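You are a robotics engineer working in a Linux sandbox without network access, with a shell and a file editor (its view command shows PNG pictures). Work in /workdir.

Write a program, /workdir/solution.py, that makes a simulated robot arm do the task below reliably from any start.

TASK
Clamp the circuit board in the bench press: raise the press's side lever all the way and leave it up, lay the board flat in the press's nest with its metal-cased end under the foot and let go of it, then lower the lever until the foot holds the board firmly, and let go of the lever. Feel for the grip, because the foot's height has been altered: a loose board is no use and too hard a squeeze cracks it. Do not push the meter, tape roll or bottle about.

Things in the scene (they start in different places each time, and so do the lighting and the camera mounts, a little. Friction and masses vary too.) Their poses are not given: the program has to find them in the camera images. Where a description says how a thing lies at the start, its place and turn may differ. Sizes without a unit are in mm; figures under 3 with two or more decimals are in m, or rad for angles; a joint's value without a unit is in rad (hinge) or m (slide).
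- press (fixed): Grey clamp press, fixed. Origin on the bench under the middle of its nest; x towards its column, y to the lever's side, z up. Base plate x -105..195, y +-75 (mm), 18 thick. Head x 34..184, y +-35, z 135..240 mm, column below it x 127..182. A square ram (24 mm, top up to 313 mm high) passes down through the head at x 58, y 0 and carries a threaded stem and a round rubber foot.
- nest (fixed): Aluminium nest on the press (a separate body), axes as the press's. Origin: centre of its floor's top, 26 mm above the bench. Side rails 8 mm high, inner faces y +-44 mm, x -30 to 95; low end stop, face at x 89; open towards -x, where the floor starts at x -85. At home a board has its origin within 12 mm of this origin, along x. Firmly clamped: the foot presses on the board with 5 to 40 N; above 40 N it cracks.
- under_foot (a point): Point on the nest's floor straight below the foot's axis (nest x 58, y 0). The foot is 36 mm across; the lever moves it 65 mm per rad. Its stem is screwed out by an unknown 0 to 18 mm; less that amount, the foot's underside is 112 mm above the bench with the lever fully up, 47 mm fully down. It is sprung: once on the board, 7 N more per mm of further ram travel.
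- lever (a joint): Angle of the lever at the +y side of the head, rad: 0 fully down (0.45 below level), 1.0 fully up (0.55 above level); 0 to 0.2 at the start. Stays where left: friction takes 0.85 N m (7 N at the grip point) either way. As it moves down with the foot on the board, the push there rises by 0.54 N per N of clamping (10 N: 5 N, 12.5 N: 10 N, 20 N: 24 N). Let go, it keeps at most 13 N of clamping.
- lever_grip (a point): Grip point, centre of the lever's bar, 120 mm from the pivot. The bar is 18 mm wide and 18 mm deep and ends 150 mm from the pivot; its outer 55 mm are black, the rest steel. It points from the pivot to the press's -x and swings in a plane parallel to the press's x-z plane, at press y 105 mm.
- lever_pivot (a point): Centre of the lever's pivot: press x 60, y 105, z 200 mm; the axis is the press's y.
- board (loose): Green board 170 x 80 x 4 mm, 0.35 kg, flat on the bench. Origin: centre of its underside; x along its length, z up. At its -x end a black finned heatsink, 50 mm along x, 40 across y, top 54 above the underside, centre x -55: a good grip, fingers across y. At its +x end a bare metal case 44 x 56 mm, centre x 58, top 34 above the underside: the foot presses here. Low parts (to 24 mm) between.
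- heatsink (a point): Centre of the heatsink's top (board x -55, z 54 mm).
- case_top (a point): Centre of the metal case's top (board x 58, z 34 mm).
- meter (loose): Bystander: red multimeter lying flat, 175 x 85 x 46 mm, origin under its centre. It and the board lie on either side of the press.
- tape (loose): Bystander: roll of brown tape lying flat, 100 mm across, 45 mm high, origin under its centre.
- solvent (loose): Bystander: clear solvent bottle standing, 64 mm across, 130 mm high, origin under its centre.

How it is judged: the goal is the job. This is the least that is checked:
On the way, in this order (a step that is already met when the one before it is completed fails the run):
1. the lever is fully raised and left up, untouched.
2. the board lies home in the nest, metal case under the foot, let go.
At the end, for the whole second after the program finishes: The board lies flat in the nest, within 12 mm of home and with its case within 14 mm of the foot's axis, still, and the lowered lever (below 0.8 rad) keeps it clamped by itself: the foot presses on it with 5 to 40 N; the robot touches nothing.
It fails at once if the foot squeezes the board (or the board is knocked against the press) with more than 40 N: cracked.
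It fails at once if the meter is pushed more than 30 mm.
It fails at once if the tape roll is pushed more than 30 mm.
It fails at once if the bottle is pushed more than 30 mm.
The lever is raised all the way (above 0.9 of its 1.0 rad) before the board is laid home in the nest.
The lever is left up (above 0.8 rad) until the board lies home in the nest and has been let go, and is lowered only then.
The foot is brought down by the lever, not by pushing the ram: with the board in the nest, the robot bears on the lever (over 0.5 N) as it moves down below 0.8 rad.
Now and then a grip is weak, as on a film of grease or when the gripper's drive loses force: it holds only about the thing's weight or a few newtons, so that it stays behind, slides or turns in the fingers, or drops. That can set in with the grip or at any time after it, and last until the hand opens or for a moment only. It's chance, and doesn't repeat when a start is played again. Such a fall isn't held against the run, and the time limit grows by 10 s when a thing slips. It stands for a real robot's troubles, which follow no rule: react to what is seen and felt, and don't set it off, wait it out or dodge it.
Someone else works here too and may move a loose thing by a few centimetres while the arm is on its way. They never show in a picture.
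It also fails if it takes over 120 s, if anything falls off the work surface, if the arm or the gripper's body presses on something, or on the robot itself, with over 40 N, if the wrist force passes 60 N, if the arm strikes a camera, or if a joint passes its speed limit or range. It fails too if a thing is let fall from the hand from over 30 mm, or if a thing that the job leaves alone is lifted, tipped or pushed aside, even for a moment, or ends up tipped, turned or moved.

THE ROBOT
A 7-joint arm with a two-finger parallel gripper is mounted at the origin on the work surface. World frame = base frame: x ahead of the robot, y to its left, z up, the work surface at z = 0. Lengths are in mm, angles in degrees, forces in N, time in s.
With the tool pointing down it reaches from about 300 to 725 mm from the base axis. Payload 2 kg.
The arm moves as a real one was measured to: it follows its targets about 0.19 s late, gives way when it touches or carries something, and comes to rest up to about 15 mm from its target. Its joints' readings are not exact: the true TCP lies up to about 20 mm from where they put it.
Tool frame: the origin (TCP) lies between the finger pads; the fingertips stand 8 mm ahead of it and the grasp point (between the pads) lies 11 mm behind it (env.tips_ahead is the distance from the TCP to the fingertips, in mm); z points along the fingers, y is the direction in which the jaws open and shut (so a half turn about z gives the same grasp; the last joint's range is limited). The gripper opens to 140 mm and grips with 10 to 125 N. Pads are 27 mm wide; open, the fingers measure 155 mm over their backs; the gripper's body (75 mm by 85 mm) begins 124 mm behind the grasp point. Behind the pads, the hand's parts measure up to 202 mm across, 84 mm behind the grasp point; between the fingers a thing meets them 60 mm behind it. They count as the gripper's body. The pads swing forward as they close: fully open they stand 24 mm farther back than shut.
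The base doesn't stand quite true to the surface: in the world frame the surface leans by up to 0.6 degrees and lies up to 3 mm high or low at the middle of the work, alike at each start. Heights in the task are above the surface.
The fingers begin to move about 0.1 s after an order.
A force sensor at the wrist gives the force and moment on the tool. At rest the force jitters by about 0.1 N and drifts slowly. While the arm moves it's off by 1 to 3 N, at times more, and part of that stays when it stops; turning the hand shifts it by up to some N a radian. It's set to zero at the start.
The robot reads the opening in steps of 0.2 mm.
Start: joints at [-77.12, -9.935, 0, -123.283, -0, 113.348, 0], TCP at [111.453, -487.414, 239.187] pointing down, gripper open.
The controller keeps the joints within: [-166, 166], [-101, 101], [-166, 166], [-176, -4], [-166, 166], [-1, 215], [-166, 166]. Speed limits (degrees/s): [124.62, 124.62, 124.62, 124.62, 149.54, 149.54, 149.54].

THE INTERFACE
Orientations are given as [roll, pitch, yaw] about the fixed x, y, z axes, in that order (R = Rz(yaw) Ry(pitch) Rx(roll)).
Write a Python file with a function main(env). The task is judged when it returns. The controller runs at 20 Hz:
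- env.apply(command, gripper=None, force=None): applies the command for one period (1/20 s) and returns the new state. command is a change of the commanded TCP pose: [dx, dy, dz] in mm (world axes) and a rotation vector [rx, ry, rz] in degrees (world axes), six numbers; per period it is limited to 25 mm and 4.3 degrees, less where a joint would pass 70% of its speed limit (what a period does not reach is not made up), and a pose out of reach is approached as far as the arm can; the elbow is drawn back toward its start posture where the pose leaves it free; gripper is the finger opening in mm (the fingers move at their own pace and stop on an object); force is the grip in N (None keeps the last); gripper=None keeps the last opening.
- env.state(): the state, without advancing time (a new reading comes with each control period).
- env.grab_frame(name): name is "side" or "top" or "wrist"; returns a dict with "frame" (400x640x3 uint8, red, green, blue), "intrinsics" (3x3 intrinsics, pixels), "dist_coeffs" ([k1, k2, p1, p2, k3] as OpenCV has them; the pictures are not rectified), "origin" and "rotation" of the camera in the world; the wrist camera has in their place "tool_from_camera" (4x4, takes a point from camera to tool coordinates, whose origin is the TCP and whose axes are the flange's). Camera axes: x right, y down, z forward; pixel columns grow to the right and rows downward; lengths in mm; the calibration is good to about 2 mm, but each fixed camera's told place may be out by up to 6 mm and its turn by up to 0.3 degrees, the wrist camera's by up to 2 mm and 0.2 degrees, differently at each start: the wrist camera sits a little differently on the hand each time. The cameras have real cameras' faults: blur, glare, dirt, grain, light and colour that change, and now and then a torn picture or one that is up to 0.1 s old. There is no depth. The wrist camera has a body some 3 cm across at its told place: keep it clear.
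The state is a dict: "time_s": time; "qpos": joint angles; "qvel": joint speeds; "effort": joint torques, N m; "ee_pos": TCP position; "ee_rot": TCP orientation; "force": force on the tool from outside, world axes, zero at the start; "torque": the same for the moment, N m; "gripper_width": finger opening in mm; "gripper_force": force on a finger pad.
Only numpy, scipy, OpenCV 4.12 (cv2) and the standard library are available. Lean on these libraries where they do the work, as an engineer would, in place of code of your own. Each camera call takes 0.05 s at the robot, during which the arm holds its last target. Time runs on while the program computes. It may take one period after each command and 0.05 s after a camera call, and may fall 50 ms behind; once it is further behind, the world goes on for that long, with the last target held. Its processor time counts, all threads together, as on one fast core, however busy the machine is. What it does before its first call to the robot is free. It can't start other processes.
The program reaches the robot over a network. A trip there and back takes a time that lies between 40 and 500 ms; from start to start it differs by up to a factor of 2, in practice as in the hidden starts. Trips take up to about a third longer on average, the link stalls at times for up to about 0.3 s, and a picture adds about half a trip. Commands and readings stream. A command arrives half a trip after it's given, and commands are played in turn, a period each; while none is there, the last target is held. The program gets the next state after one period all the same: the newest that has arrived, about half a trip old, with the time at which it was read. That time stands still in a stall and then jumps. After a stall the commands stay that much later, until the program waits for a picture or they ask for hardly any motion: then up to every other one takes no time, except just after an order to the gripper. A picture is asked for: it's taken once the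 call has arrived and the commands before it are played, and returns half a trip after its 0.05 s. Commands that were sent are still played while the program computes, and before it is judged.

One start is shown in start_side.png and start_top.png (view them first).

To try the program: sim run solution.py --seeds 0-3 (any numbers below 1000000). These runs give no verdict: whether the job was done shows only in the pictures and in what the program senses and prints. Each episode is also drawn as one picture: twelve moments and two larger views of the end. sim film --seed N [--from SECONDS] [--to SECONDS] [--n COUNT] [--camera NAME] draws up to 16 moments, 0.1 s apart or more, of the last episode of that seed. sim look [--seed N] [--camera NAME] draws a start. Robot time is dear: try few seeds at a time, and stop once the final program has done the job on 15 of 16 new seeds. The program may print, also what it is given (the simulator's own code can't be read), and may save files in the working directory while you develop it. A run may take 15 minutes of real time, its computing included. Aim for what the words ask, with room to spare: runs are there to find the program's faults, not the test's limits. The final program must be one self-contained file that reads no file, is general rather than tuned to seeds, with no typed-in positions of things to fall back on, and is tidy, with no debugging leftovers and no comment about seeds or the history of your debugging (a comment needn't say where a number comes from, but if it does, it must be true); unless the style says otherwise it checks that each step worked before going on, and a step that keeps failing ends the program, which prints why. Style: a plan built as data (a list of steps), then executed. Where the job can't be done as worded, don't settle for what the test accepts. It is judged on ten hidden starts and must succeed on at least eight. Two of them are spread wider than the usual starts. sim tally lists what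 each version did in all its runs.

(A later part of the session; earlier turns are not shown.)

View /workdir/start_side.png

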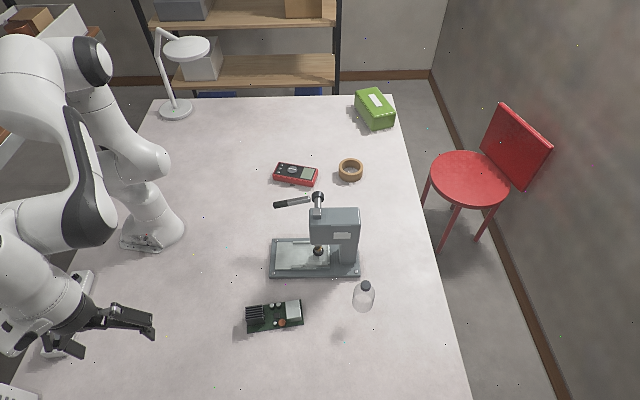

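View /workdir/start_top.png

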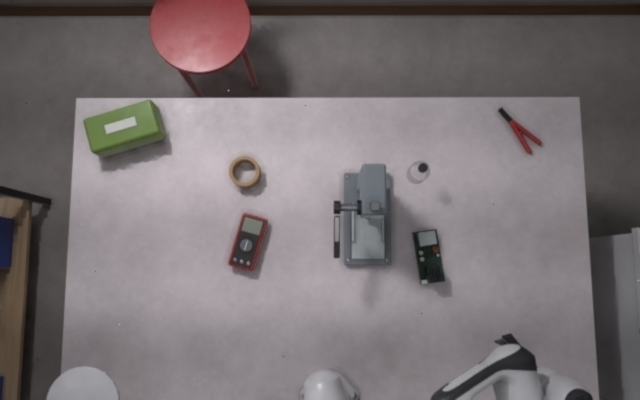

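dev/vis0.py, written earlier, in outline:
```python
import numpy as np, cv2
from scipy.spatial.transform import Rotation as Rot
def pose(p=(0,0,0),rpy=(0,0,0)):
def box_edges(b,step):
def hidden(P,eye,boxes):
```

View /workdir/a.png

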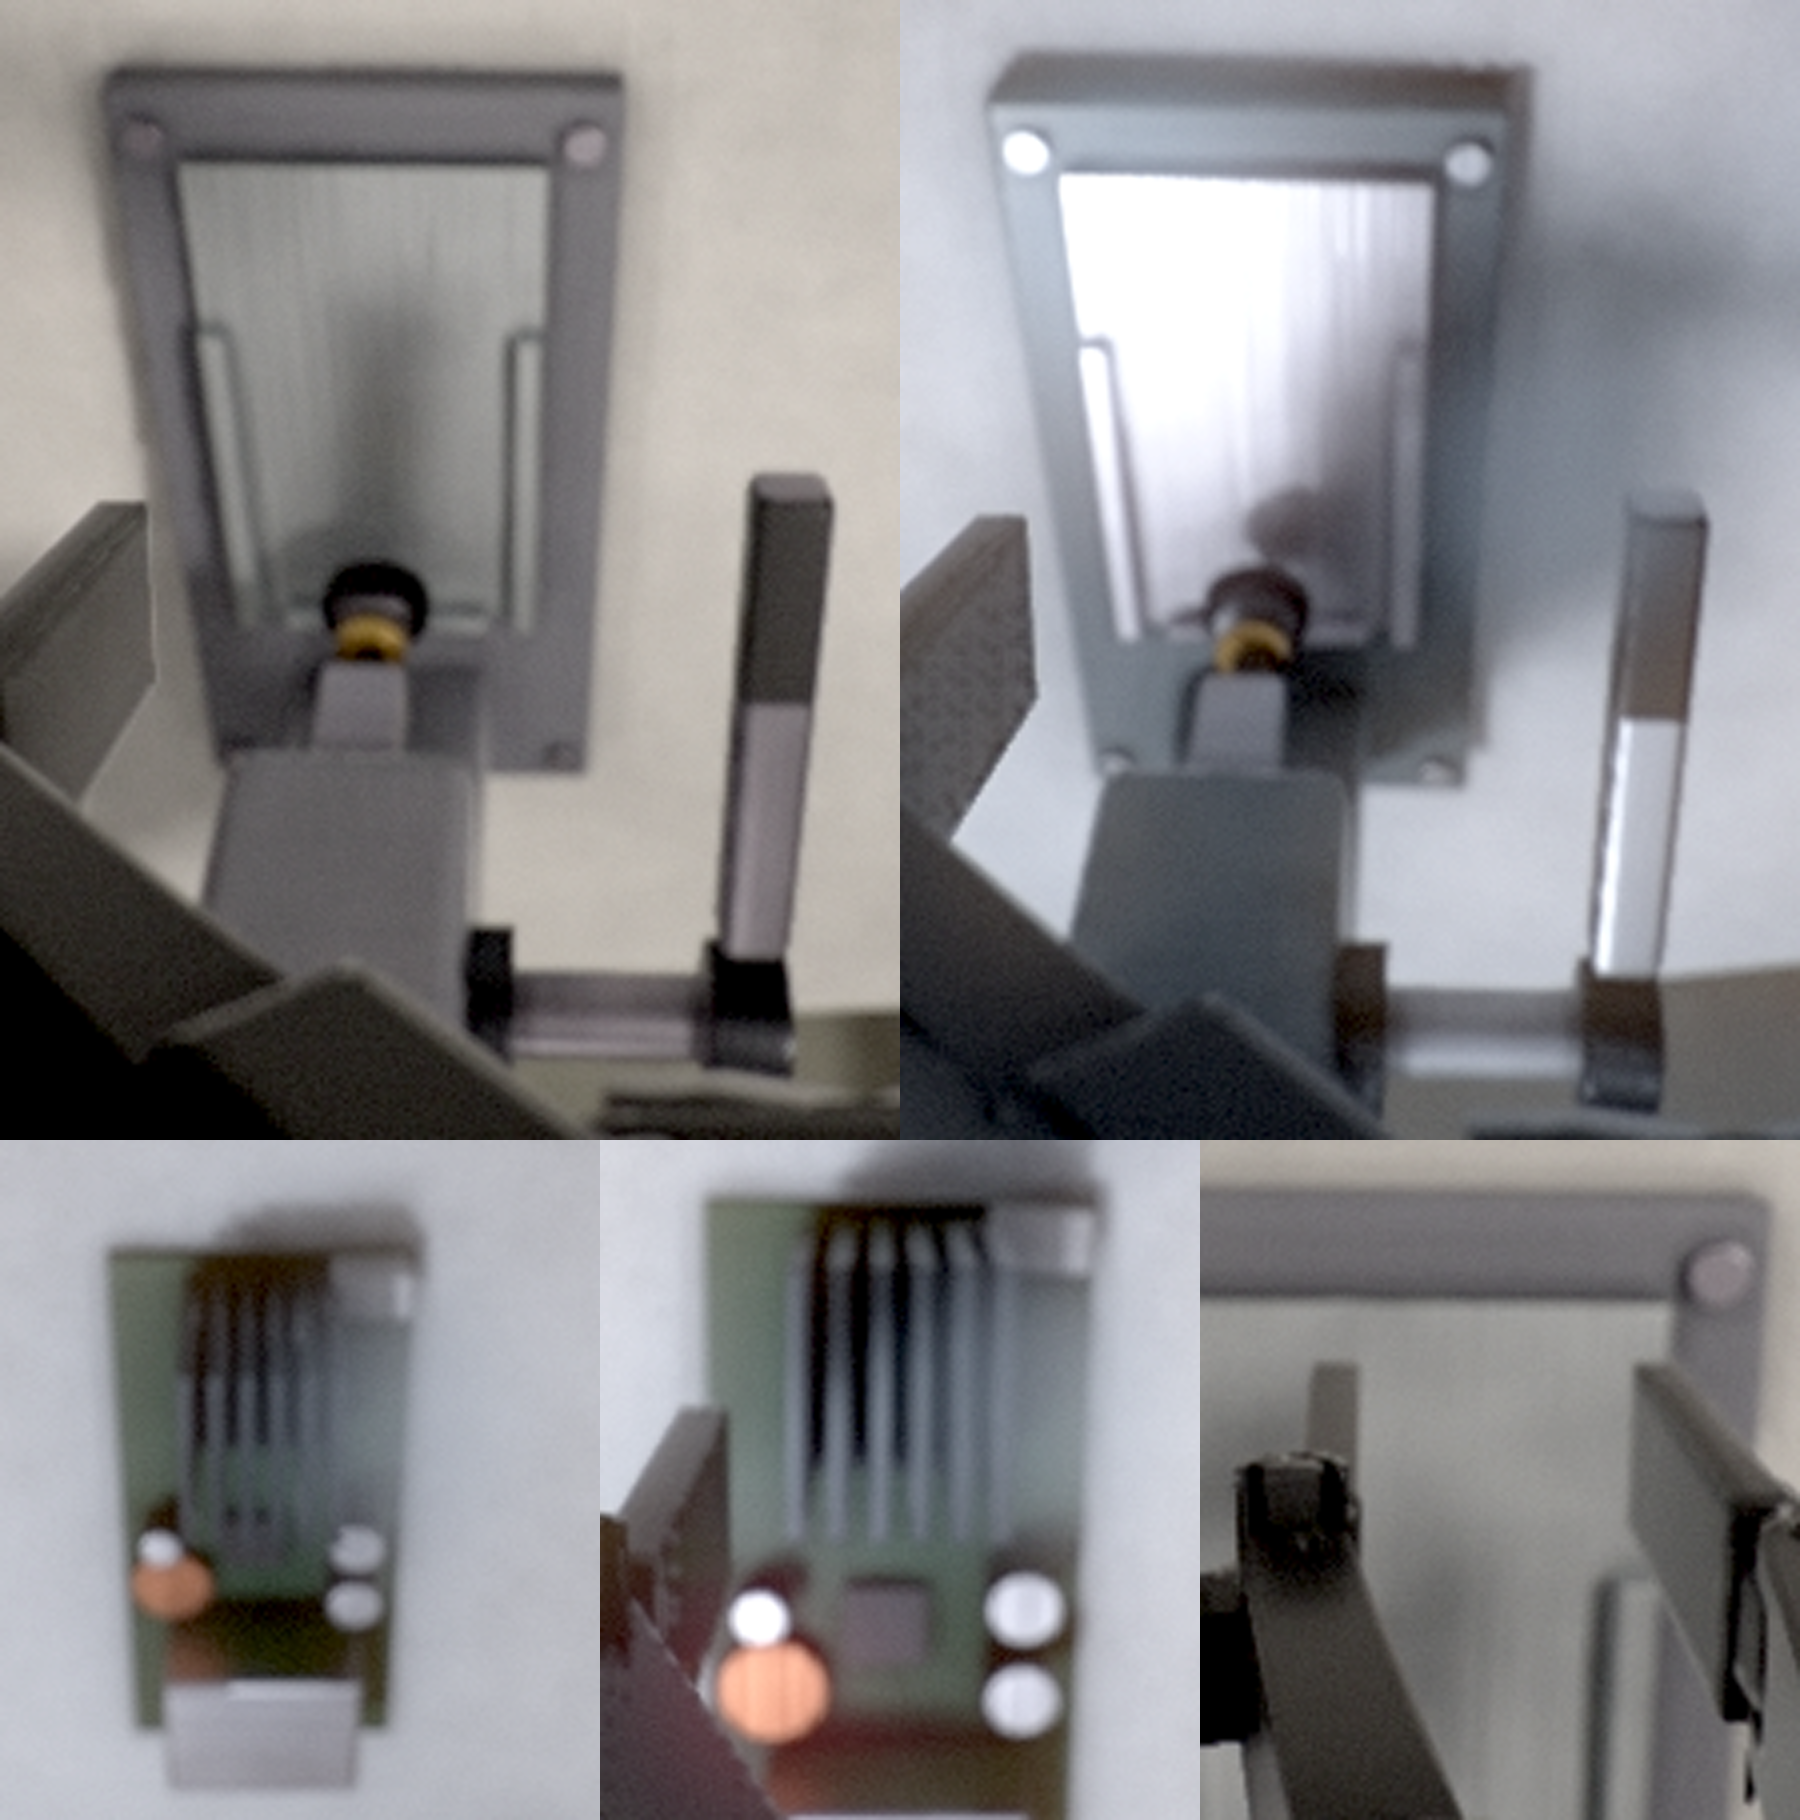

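```bash
cd /workdir; cat > dev/probe4.py <<'E'
import numpy as np, pickle
E
cat dev/vis0.py >> dev/probe4.py; cat >> dev/probe4.py <<'E'
def main(env):
    s=env.state(); log=[]
    p=np.array(s['ee_pos']); R=Rot.from_euler('xyz',s['ee_rot'],degrees=True)
    def go(T1,T,hold=20,g=None):
        nonlocal p,R
        p1=T1[:3,3];R1=Rot.from_matrix(T1[:3,:3])
        n=int(T*20); u=np.linspace(0,1,n+1); u=u*u*(3-2*u)
        d=np.array(p1)-p; rv=(R1*R.inv()).as_rotvec(degrees=True)
        for a,du in zip(u[1:],np.diff(u)): env.apply(np.r_[d*du,rv*du],g)
        p=np.array(p1,float);R=R1
        for i in range(hold): env.apply(np.zeros(6))
    go(pose([400,0,330],[180,0,0]),3,0)
    go(pose([400,0,100],[180,0,0]),1.5,30,40)
    c=np.zeros(6)
    def to(n):
        nonlocal c
        st=env.apply(n-c);c=n.copy();log.append((c,st))
    for ax,A in((1,14),(0,14),(2,14),(5,3)):
        for v in np.r_[np.linspace(0,1,25),np.linspace(1,-1,50),np.linspace(-1,0,25),np.zeros(10)]: to(np.eye(6)[ax]*A*v)
    for off in (0,2,4,2):
        for i in range(40):
            a=max(0,1-i/24)*np.sin(i*2*np.pi/6)
            to(np.array([0,off+12*a,0,0,0,2*a]))
    pickle.dump((log,s),open('dev/data/p4.pkl','wb'))
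E
sim run dev/probe4.py --seeds 1; cat > dev/plot.py <<'E'
import numpy as np,cv2
def plot(panels,fn,w=1500,h=220):
    out=[]
    for name,t,ys in panels:
        im=np.full((h,w,3),255,np.uint8);ys=np.array(ys,float);lo,hi=np.nanmin(ys),np.nanmax(ys)+1e-6;t=np.array(t)
        X=lambda v:(50+(v-t.min())/(np.ptp(t))*(w-60));Y=lambda v:(h-15-(v-lo)/(hi-lo)*(h-30))
        st=10**np.floor(np.log10(hi-lo));st=st/2 if (hi-lo)/st<4 else st
        for v in np.arange(np.ceil(lo/st)*st,hi,st):
            cv2.line(im,(50,int(Y(v))),(w,int(Y(v))),(220,)*3);cv2.putText(im,'%.4g'%v,(2,int(Y(v))+4),0,.4,(0,0,0))
        for v in np.arange(np.ceil(t.min()),t.max(),1 if np.ptp(t)<40 else 5):
            cv2.line(im,(int(X(v)),0),(int(X(v)),h),(230,)*3);cv2.putText(im,'%d'%v,(int(X(v)),h-2),0,.4,(0,0,0))
        for y,c in zip(ys,[(0,0,220),(0,150,0),(220,0,0),(0,0,0),(200,0,200),(0,160,200),(160,160,0)]):
            cv2.polylines(im,[np.c_[X(t),Y(y)].astype(np.int32)],False,c,1,cv2.LINE_AA)
        cv2.putText(im,name,(60,14),0,.5,(0,0,0));out.append(im)
    cv2.imwrite(fn,np.vstack(out))
E
python3 - <<'E'
import sys;sys.path.insert(0,'dev')
from plot import *;from vis0 import *;import pickle
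log,s0=pickle.load(open('dev/data/p4.pkl','rb'))
c=np.array([l[0] for l in log]);t=np.arange(len(c))/20
p=np.array([l[1]['ee_pos'] for l in log])-[400,0,100]
r=(Rot.from_euler('xyz',[l[1]['ee_rot'] for l in log],degrees=True)*Rot.from_euler('x',np.pi)).as_rotvec(degrees=True)
q=np.array([l[1]['qpos'] for l in log]);F=np.array([l[1]['force'] for l in log])
plot([('xyz'[i],t,[c[:,i],p[:,i]]) for i in range(3)]+[('rot',t,[c[:,5],*r.T]),('q',t,(q-q[0]).T),('F',t,(F-F[0]).T)],'a.png')
def fk(q):
    T=np.eye(4)
    for (a,d,al),th in zip([(0,333,0),(0,0,-90),(0,316,90),(82.5,0,90),(-82.5,384,-90),(0,0,90),(88,0,90)],q):
        T=T@pose((a,0,0),(al,0,0))@pose((0,0,d),(0,0,th))
    return T@pose((0,0,107))
print(np.round(np.linalg.inv(fk(s0['qpos']))@pose(s0['ee_pos'],s0['ee_rot']),2))
E
```

View /workdir/a.png

```text
seed 1: ran (37.47 s)
  peaks (forces smoothed over 0.04 s; joint_speed as a share of its limit): {'wrist_N': 1.27, 'joint_speed': 0.25}
seed 1 drawn, picture: /workdir/pics/film_34_1.png
1 run
[[  1.     0.    -0.    -0.  ]
 [ -0.     1.    -0.    -0.  ]
 [  0.     0.     1.   235.87]
 [  0.     0.     0.     1.  ]]
```

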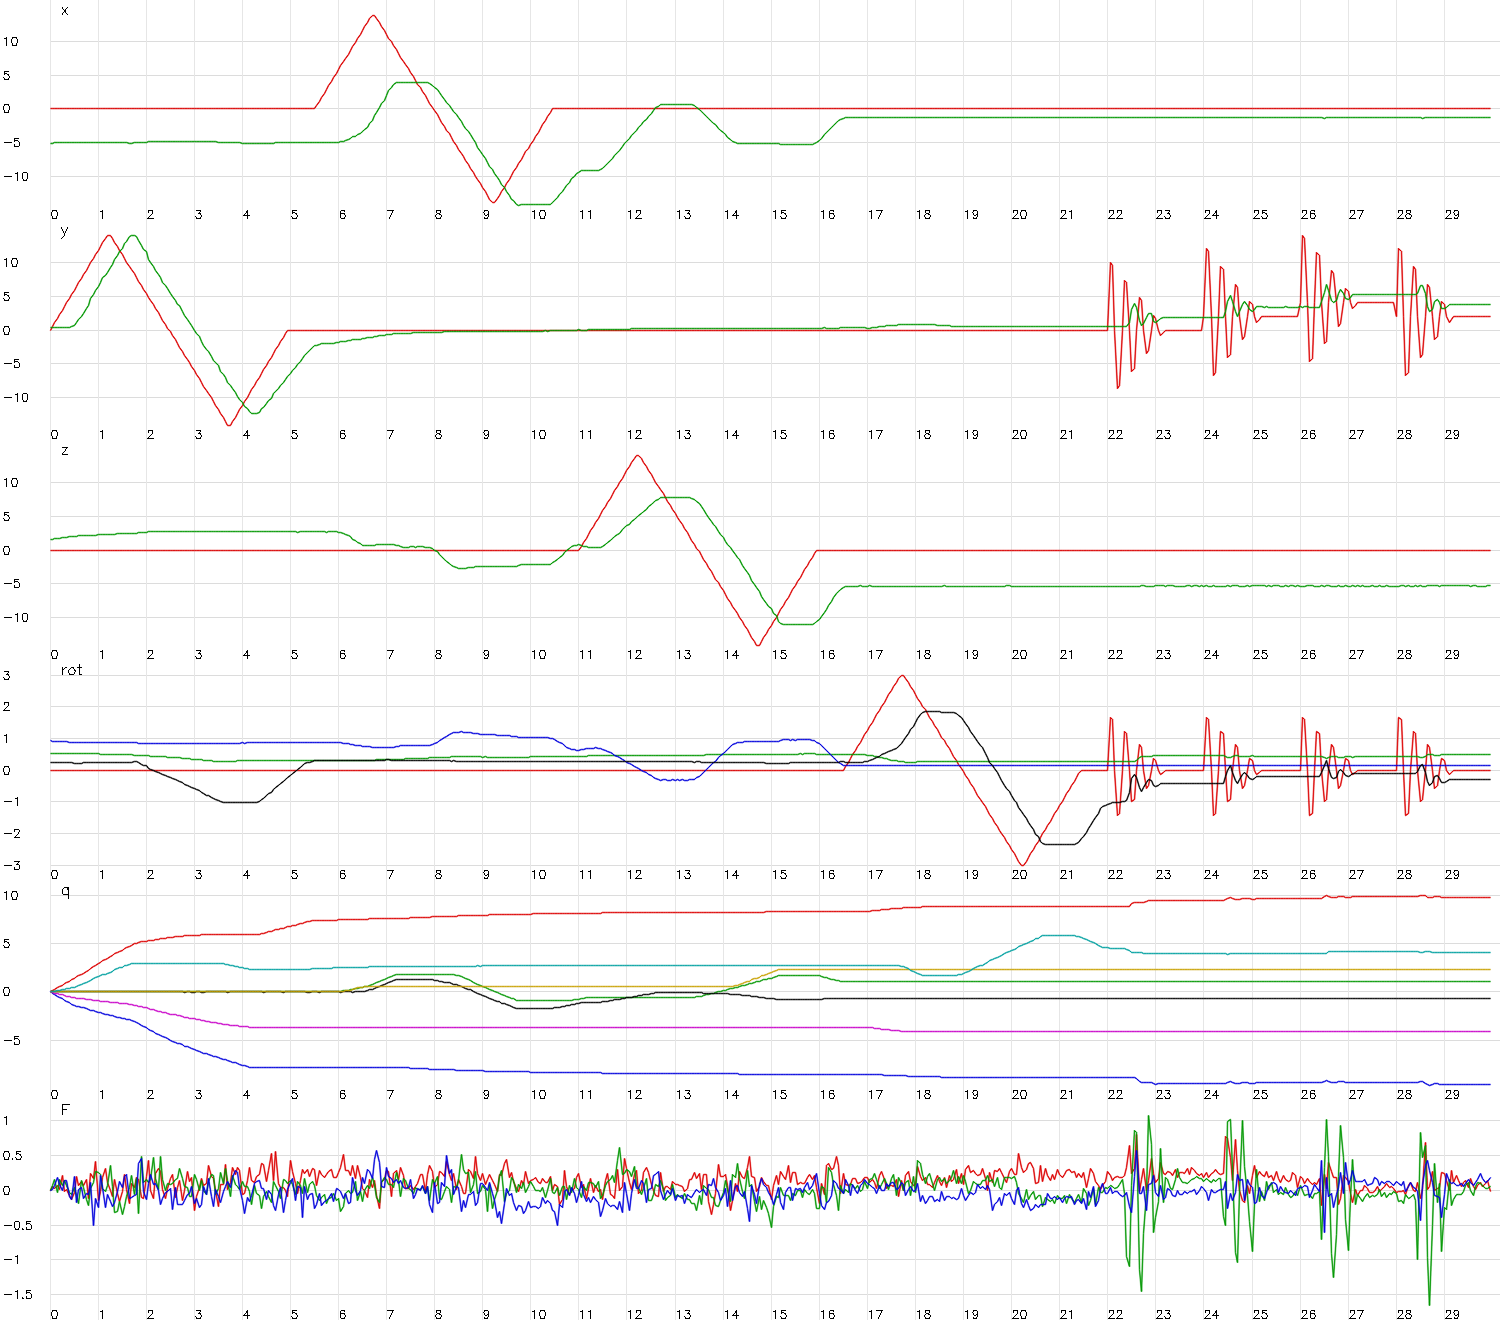

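```bash
cd /workdir; cat > dev/part1.py <<'E'
"""Clamp the circuit board in the bench press.

Things are found by fitting edge models to the pictures: roughly in the fixed cameras, then
in the wrist camera close to where the hand acts, which cancels most of the arm's reading
error. Contacts are made by feel. The job itself is the list PLAN at the end of the file.
Lengths are in mm, forces in N, lever angles in rad and all other angles in degrees.
"""
from collections import namedtuple

import cv2
import numpy as np
from scipy.spatial.transform import Rotation

cv2.setNumThreads(1)
inv, norm = np.linalg.inv, np.linalg.norm


class Fault(Exception):
    """A step did not work and may be tried again."""


# ---------------------------------------------------------------- geometry

def pose(xyz=(0, 0, 0), rpy=(0, 0, 0)):
    T = np.eye(4)
    T[:3, :3] = Rotation.from_euler("xyz", rpy, degrees=True).as_matrix()
    T[:3, 3] = xyz
    return T


def carry(T, points):
    return np.asarray(points, float) @ T[:3, :3].T + T[:3, 3]


def difference(A, B):
    """Shift and rotation vector, in the parent's axes, that take pose A to pose B."""
    turn = Rotation.from_matrix(B[:3, :3] @ A[:3, :3].T).as_rotvec(degrees=True)
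    return np.r_[B[:3, 3] - A[:3, 3], turn]


def shifted(T, delta):
    out = T.copy()
    out[:3, :3] = Rotation.from_rotvec(delta[3:], degrees=True).as_matrix() @ T[:3, :3]
    out[:3, 3] += delta[:3]
    return out


def heading(T):
    return np.degrees(np.arctan2(T[1, 0], T[0, 0]))


def levelled(T):
    return pose(T[:3, 3], (0, 0, heading(T)))


def grid(*axes):
    return np.stack(np.meshgrid(*axes, indexing="ij"), -1).reshape(-1, len(axes)).astype(float)


def span(reach, step):
    return np.arange(-(reach // step), reach // step + 1) * float(step)


# ---------------------------------------------------------------- edge models

class Model:
    """Points along a thing's edges, their directions, and the boxes that can hide them."""

    def __init__(self, points=(), tangents=(), solids=()):
        self.points = np.reshape(points, (-1, 3))
        self.tangents = np.reshape(tangents, (-1, 3))
        self.solids = list(solids)

    def __add__(self, other):
        return Model(np.r_[self.points, other.points], np.r_[self.tangents, other.tangents],
                     self.solids + other.solids)

    def placed(self, T):
        return Model(carry(T, self.points), self.tangents @ T[:3, :3].T,
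                     [(into @ inv(T), bounds) for into, bounds in self.solids])

    def without_edges(self):
        return Model(solids=self.solids)

    def seen_from(self, eye):
        seen = np.ones(len(self.points), bool)
        for into, bounds in self.solids:
            start = carry(into, self.points)
            ray = carry(into, eye) - start + 1e-9
            near, far = (bounds[:, 0] + 0.1 - start) / ray, (bounds[:, 1] - 0.1 - start) / ray
            enter, leave = np.minimum(near, far).max(1), np.maximum(near, far).min(1)
            seen &= ~((enter < leave) & (leave > 0))
        return self.points[seen], self.tangents[seen]


def line(a, b, spacing=5):
    a, b = np.array(a, float), np.array(b, float)
    n = int(norm(b - a) / spacing)
    along = (np.arange(n)[:, None] + 0.5) / max(n, 1)
    return Model(a + along * (b - a), np.tile((b - a) / norm(b - a), (n, 1)))


def outline(x, y, z):
    return sum((line((x[0], c, z), (x[1], c, z)) for c in y), Model()) + \
        sum((line((c, y[0], z), (c, y[1], z)) for c in x), Model())


def solid(x, y, z):
    return Model(solids=[(np.eye(4), np.array([x, y, z], float))])


def slab(x, y, z):
    """A box so thin that only its upper edges show."""
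    return outline(x, y, z[1]) + solid(x, y, z)


def box(x, y, z):
    posts = (line((*corner, z[0]), (*corner, z[1])) for corner in grid(x, y))
    return sum(posts, slab(x, y, z) + outline(x, y, z[0]))


def disc(x, y, z, radius):
    a = np.linspace(0, 2 * np.pi, int(2 * radius), endpoint=False)
    c, s = np.cos(a), np.sin(a)
    return Model(np.c_[x + radius * c, y + radius * s, z + 0 * a], np.c_[-s, c, 0 * a])


PRESS = sum((disc(x, y, 22, 6.5) for x, y in grid((-93, 183), (-63, 63))),
            box((-105, 195), (-75, 75), (0, 18))                # base plate, with its bolts
            + slab((-85, 95), (-52, 52), (18, 26))              # nest floor
            + slab((-30, 95), (44, 52), (26, 34))               # rails
            + slab((-30, 95), (-52, -44), (26, 34))
            + box((34, 184), (-35, 35), (135, 240))             # head
            + box((127, 182), (-35, 35), (18, 135))             # column
            + solid((44, 72), (-14, 14), (50, 250)))            # ram and foot
LEVER = (box((-150, -95), (-9, 9), (-9, 9)) + box((-95, -20), (-9, 9), (-9, 9))
         + solid((-20, 20), (-12, 12), (-20, 20)))
BOARD = sum([line((-80, y, 54), (-30, y, 54)) for y in (-20, 20)]
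            + [disc(*part) for part in ((-12, 27, 24, 7), (6, 27, 24, 7), (-14, -28, 22, 5), (5, -25, 18, 11))],
            slab((-85, 85), (-40, 40), (0, 4))
            + slab((36, 80), (-28, 28), (4, 34))                # metal case
            + solid((-80, -30), (-20, 20), (4, 54)))            # heatsink
METER = slab((-87, 87), (-42, 42), (0, 46))


def lever_frame(angle):
    """In the press's frame: origin at the pivot, the bar along -x, its upper face towards +z."""
    return pose((60, 105, 200), (0, np.degrees(angle - 0.45), 0))


# ---------------------------------------------------------------- vision

# Outlines of the fingers in the wrist picture, with a margin: wide open, and on the heatsink.
FINGERS_OPEN = [(55, 400), (85, 278), (148, 250), (185, 250), (212, 218), (245, 218), (247, 282),
                (232, 308), (292, 336), (352, 366), (490, 366), (520, 345), (555, 318), (486, 270),
                (486, 218), (520, 218), (592, 262), (640, 275), (640, 400)]
FINGERS_HOLDING = [(125, 400), (248, 252), (292, 232), (305, 208), (338, 208), (340, 260), (362, 322),
                   (392, 362), (422, 362), (415, 310), (388, 255), (388, 208), (417, 208), (452, 243),
                   (502, 248), (640, 360), (640, 400)]
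DIRECTIONS = 12

Fit = namedtuple("Fit", "pose support")


class View:
    """One undistorted picture and the pose of the camera that took it."""

    def __init__(self, shot, camera, fingers=None):
        self.K, self.camera = np.array(shot["intrinsics"]), camera
        self.rgb = cv2.undistort(shot["frame"], self.K, np.array(shot["dist_coeffs"]))
        self.clear = np.zeros(self.rgb.shape[:2], np.uint8)
        self.clear[6:-6, 6:-6] = 1
        if fingers:
            cv2.fillPoly(self.clear, [np.array(fingers, np.int32)], 0)
        smooth = cv2.GaussianBlur(self.rgb.astype(np.float32), (0, 0), 0.9)
        level = cv2.blur(smooth.mean(2), (11, 11)) + 0.15 * smooth.mean() + 2
        self.gx = cv2.Sobel(smooth, -1, 1, 0) / (8 * level[..., None])
        self.gy = cv2.Sobel(smooth, -1, 0, 1) / (8 * level[..., None])
        self.faint = 0.015 + 2 * float(np.median(np.abs(self.gy[::4, ::4])))
        self._maps = None

    def edge_maps(self):
        """How much each pixel looks like an edge, from 0 to 1, for each direction of its normal."""
        if self._maps is None:
            xx, yy, xy = (cv2.transform(a * b, np.full((1, 3), 1 / 3)) for a, b in
                          ((self.gx, self.gx), (self.gy, self.gy), (self.gx, self.gy)))
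            size = np.sqrt(xx + yy) + 1e-6
            cos2, sin2 = (xx - yy) / size ** 2, 2 * xy / size ** 2
            size = size / (size + 2 * self.faint) * self.clear
            maps = []
            for a in np.arange(DIRECTIONS) * 2 * np.pi / DIRECTIONS:
                match = np.maximum(cos2 * float(np.cos(a)) + sin2 * float(np.sin(a)), 0)
                maps.append(size * match * match * match)
            self._maps = np.array(maps, np.float32)
        return self._maps

    def project(self, points):
        h = carry(inv(self.camera), points) @ self.K.T
        return h[..., :2] / np.maximum(h[..., 2:], 1)

    def pixel(self, uv):
        rows, columns = self.clear.shape
        return (np.clip(uv[..., 1] + 0.5, 0, rows - 1).astype(np.int32),
                np.clip(uv[..., 0] + 0.5, 0, columns - 1).astype(np.int32))

    def edges(self, model, T):
        """The model's unhidden edge points at pose T: in the world, in the picture, and their normals."""
        points, tangents = model.seen_from(carry(inv(T), self.camera[:3, 3]))
        world = carry(T, points)
        uv = self.project(world)
        along = self.project(carry(T, points + tangents)) - uv
        length = norm(along, axis=1)
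        keep = length > 0.4 * np.median(length)
        return world[keep], uv[keep], (along[:, ::-1] * (-1, 1))[keep] / length[keep, None]

    def scores(self, model, T, shifts=np.zeros((1, 3)), points=120):
        """How well the model matches the picture at pose T, for each of the shifts."""
        world, _, normals = self.edges(model, T)
        pick = np.linspace(0, len(world) - 1, min(points, len(world))).astype(int)
        direction = np.arctan2(normals[pick, 1], normals[pick, 0]) * DIRECTIONS / np.pi
        direction = np.round(direction).astype(int) % DIRECTIONS
        h = (carry(inv(self.camera), world[pick]) @ self.K.T).astype(np.float32)
        h = h + (shifts @ self.camera[:3, :3] @ self.K.T).astype(np.float32)[:, None]
        row, column = self.pixel(h[..., :2] / np.maximum(h[..., 2:], 1))
        shown = np.maximum(self.clear[row, column].sum(1), 0.6 * len(pick))
        return self.edge_maps()[direction, row, column].sum(1) / shown

    def search(self, model, poses, shifts):
        """The best shift for each of the poses, as (score, pose), best first."""
        found = []
        for T in poses:
            score = self.scores(model, T, shifts)
            found.append((score.max(), pose(shifts[score.argmax()]) @ T))
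        return sorted(found, key=lambda item: -item[0])

    def matches(self, model, T, reach):
        """For each edge point: how far along its normal the picture's edge lies, and how clear that is."""
        world, uv, normals = self.edges(model, T)
        keep = self.clear[self.pixel(uv)] > 0
        if keep.sum() < 12:
            raise Fault("the thing sought is out of the camera's view")
        world, uv, normals = world[keep], uv[keep], normals[keep]
        steps = span(reach + 0.5, 0.5)
        at = (uv[:, None] + steps[:, None] * normals[:, None]).astype(np.float32)
        gx, gy = (cv2.remap(g, at, None, cv2.INTER_CUBIC) for g in (self.gx, self.gy))
        nx, ny = normals[:, 0, None, None], normals[:, 1, None, None]
        across, along = norm(gx * nx + gy * ny, axis=2), norm(gx * ny - gy * nx, axis=2)
        left, mid, right = across[:, :-2], across[:, 1:-1], across[:, 2:]
        size = np.maximum(mid - along[:, 1:-1], 0) * (mid >= left) * (mid > right)
        clarity = size ** 2 / (size ** 2 + 3 * self.faint ** 2)
        best = np.arange(len(uv)), (np.sqrt(size) * np.exp(-(steps[1:-1] / reach) ** 2)).argmax(1)
        between = 0.25 * (left - right)[best] / np.minimum((left - 2 * mid + right)[best], -1e-9)
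        return world, normals, steps[1:-1][best[1]] + np.clip(between, -0.25, 0.25), clarity[best]

    def refine(self, model, T, prior, sigma):
        """Robust Gauss-Newton fit from T, held to the prior pose by sigma (mm, degrees; its own axes)."""
        leash = np.kron(np.eye(2), prior[:3, :3].T) / np.array(sigma, float)[:, None]
        for reach in (5, 4, 3, 3, 2, 2):
            world, normals, offset, clarity = self.matches(model, T, reach)
            uv = self.project(world)
            slope = np.stack([((self.project(world + axis) - uv) * normals).sum(1) for axis in np.eye(3)], 1)
            J = np.c_[slope, np.radians(np.cross(world - T[:3, 3], slope))]
            step, pull = np.zeros(6), leash.T @ leash
            for _ in range(4):
                weight = 0.4 * clarity / (1 + ((offset - J @ step) / (0.3 * reach)) ** 2)
                step = np.linalg.solve(J.T * weight @ J + pull, J.T * weight @ offset + pull @ difference(T, prior))
            T = shifted(T, step)
        return Fit(T, float(np.mean(clarity * (np.abs(offset - J @ step) < 1.2))))

    def locate(self, model, guess, reach, turn, sigma, starts=3):
        """Fit the model within reach (mm) and turn (degrees) of the guess."""
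        pixel = norm(guess[:3, 3] - self.camera[:3, 3]) / self.K[0, 0]
        across = span(reach, 2 * pixel)
        turned = [guess @ pose(rpy=(0, 0, a)) for a in span(turn, 2.5)]
        found = self.search(model, turned, grid(across, across, [0]))
        return max((self.refine(model, T, guess, sigma) for _, T in found[:starts]), key=lambda fit: fit.support)

    def lever_angle(self, press, low=-0.05, high=1.05):
        angles = np.arange(low, high, 0.01)
        hidden_by = PRESS.without_edges()
        score = [self.scores(LEVER.placed(lever_frame(a)) + hidden_by, press)[0] for a in angles]
        return angles[np.argmax(score)], max(score)

    def redness(self, points):
        r, g, b = self.rgb[self.pixel(self.project(points))].astype(float).T
        return np.median((r - np.maximum(g, b)) / (r + g + b + 10))
E
cat > dev/draw.py <<'E'
import cv2,numpy as np
def overlay(v,items,crop=None,s=3):
    im=v.rgb[...,::-1].astype(float);im=(255*np.clip(im/np.percentile(im,99),0,1)**.7).astype(np.uint8)
    im=cv2.resize(im,None,fx=s,fy=s,interpolation=cv2.INTER_CUBIC)
    for m,T in items:
        _,uv,n=v.edges(m,T)
        for p,c in zip(uv,v.clear[v.pixel(uv)]):
            cv2.circle(im,tuple(int(x) for x in ((p+.5)*s-.5)*8),6,(0,0,255) if c else (255,100,0),-1,cv2.LINE_AA,3)
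    if crop is not None:
        x,y,w,h=crop;im=cv2.copyMakeBorder(im,*[400*s]*4,cv2.BORDER_CONSTANT);im=im[(y+400)*s:(y+h+400)*s,(x+400)*s:(x+w+400)*s]
    return np.ascontiguousarray(im)
def rect(v,T,z,xr,yr,s=5):
    xs=np.arange(xr[0],xr[1],1/s);ys=np.arange(yr[0],yr[1],1/s)
    Y,X=np.meshgrid(ys,xs);P=np.stack([X,Y,X*0+z],-1)@T[:3,:3].T+T[:3,3]
    im=cv2.remap(v.rgb[...,::-1].copy(),v.project(P).astype(np.float32),None,cv2.INTER_CUBIC)
    im=(255*(im/255.)**.7).astype(np.uint8)
    for x in range(-200,200,10):
        for y in range(-200,200,10): cv2.circle(im,(int((y-yr[0])*s),int((x-xr[0])*s)),2 if x%50==0 or y%50==0 else 1,(0,0,255),-1)
    return im
def tile(ims,n):
    ims=list(ims)
    while len(ims)%n: ims.append(ims[0]*0)
    return np.vstack([np.hstack(ims[i:i+n]) for i in range(0,len(ims),n)])
E
cat > dev/t1.py <<'E'
import sys;sys.path.insert(0,'dev')
from part1 import *;from draw import *;import pickle,time
np.set_printoptions(precision=2,suppress=True,linewidth=200)
ims=[];R=[]
for n in ('-12','-42'):
    o=pickle.load(open(f'dev/data/p3_{n}.pkl','rb'))
    for i in (0,2,3)+((4,5) if n=='-42' else ()):
        _,f,s=o['fr'][i]
        t=time.process_time()
        v=View(f,pose(s['ee_pos'],s['ee_rot'])@f['tool_from_camera'],FINGERS_HOLDING if i==3 else FINGERS_OPEN)
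        M,G=(PRESS,o['TP']) if i<4 else (BOARD,o['TB'])
        fit=v.locate(M,G,35,5,(30,30,10,1,1,5));it=[(M,fit.pose)]
        a=None
        if i<3:
            a=v.lever_angle(fit.pose);it.append((LEVER,fit.pose@lever_frame(a[0])))
        print(n,i,difference(G,fit.pose),fit.support,a,v.faint,time.process_time()-t)
        ims.append(overlay(v,it,(200,100,250,290) if i!=3 else (220,100,250,290),3))
        if i==0:R.append(rect(v,fit.pose,24,(-120,100),(-80,80),4))
        if i>=4:R.append(rect(v,fit.pose,22,(-120,100),(-50,50),4))
cv2.imwrite('a.png',tile([ims[i] for i in (0,1,2,3,6,7)],3));cv2.imwrite('b.png',np.hstack(R))
E
python3 dev/t1.py
```

View /workdir/a.png

View /workdir/b.png

```text
-12 0 [11.61 -1.55  9.49 -0.72 -0.79 -0.7 ] 0.6605707435789859 (np.float64(0.12000000000000004), np.float64(0.5476863295943649)) 0.0218975780159235 0.22061928900000005
-12 2 [ 9.13 -0.82  9.52  0.01 -0.46 -0.27] 0.5730585033761957 (np.float64(0.22000000000000008), np.float64(0.4311328673026931)) 0.021771680898964405 0.12219010399999997
-12 3 [10.89 -6.77  7.12 -0.25 -1.17 -0.27] 0.6519265404843168 None 0.021160760298371314 0.07332368700000003
-42 0 [ 10.41 -10.01  13.95  -0.67   1.29  -1.86] 0.5845540435091114 (np.float64(0.020000000000000004), np.float64(0.5215055357735112)) 0.022738985121250152 0.12409338499999989
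-42 2 [11.31 -7.7  10.66  0.    0.51 -1.04] 0.6192530407922805 (np.float64(0.18000000000000005), np.float64(0.45386073030071494)) 0.021119725294411182 0.12866167899999992
-42 3 [  5.73 -13.94   7.98   0.39   0.38  -0.94] 0.43832901710732675 None 0.02044073199853301 0.07509852699999997
-42 4 [  2.48 -22.12   2.6   -0.35  -0.38  -0.64] 0.6109050505651609 None 0.0199610398709774 0.049218167999999896
-42 5 [  5.11 -21.78   6.02  -0.67   0.11  -0.8 ] 0.4923461968185218 None 0.020115094128996133 0.05883919500000001
```

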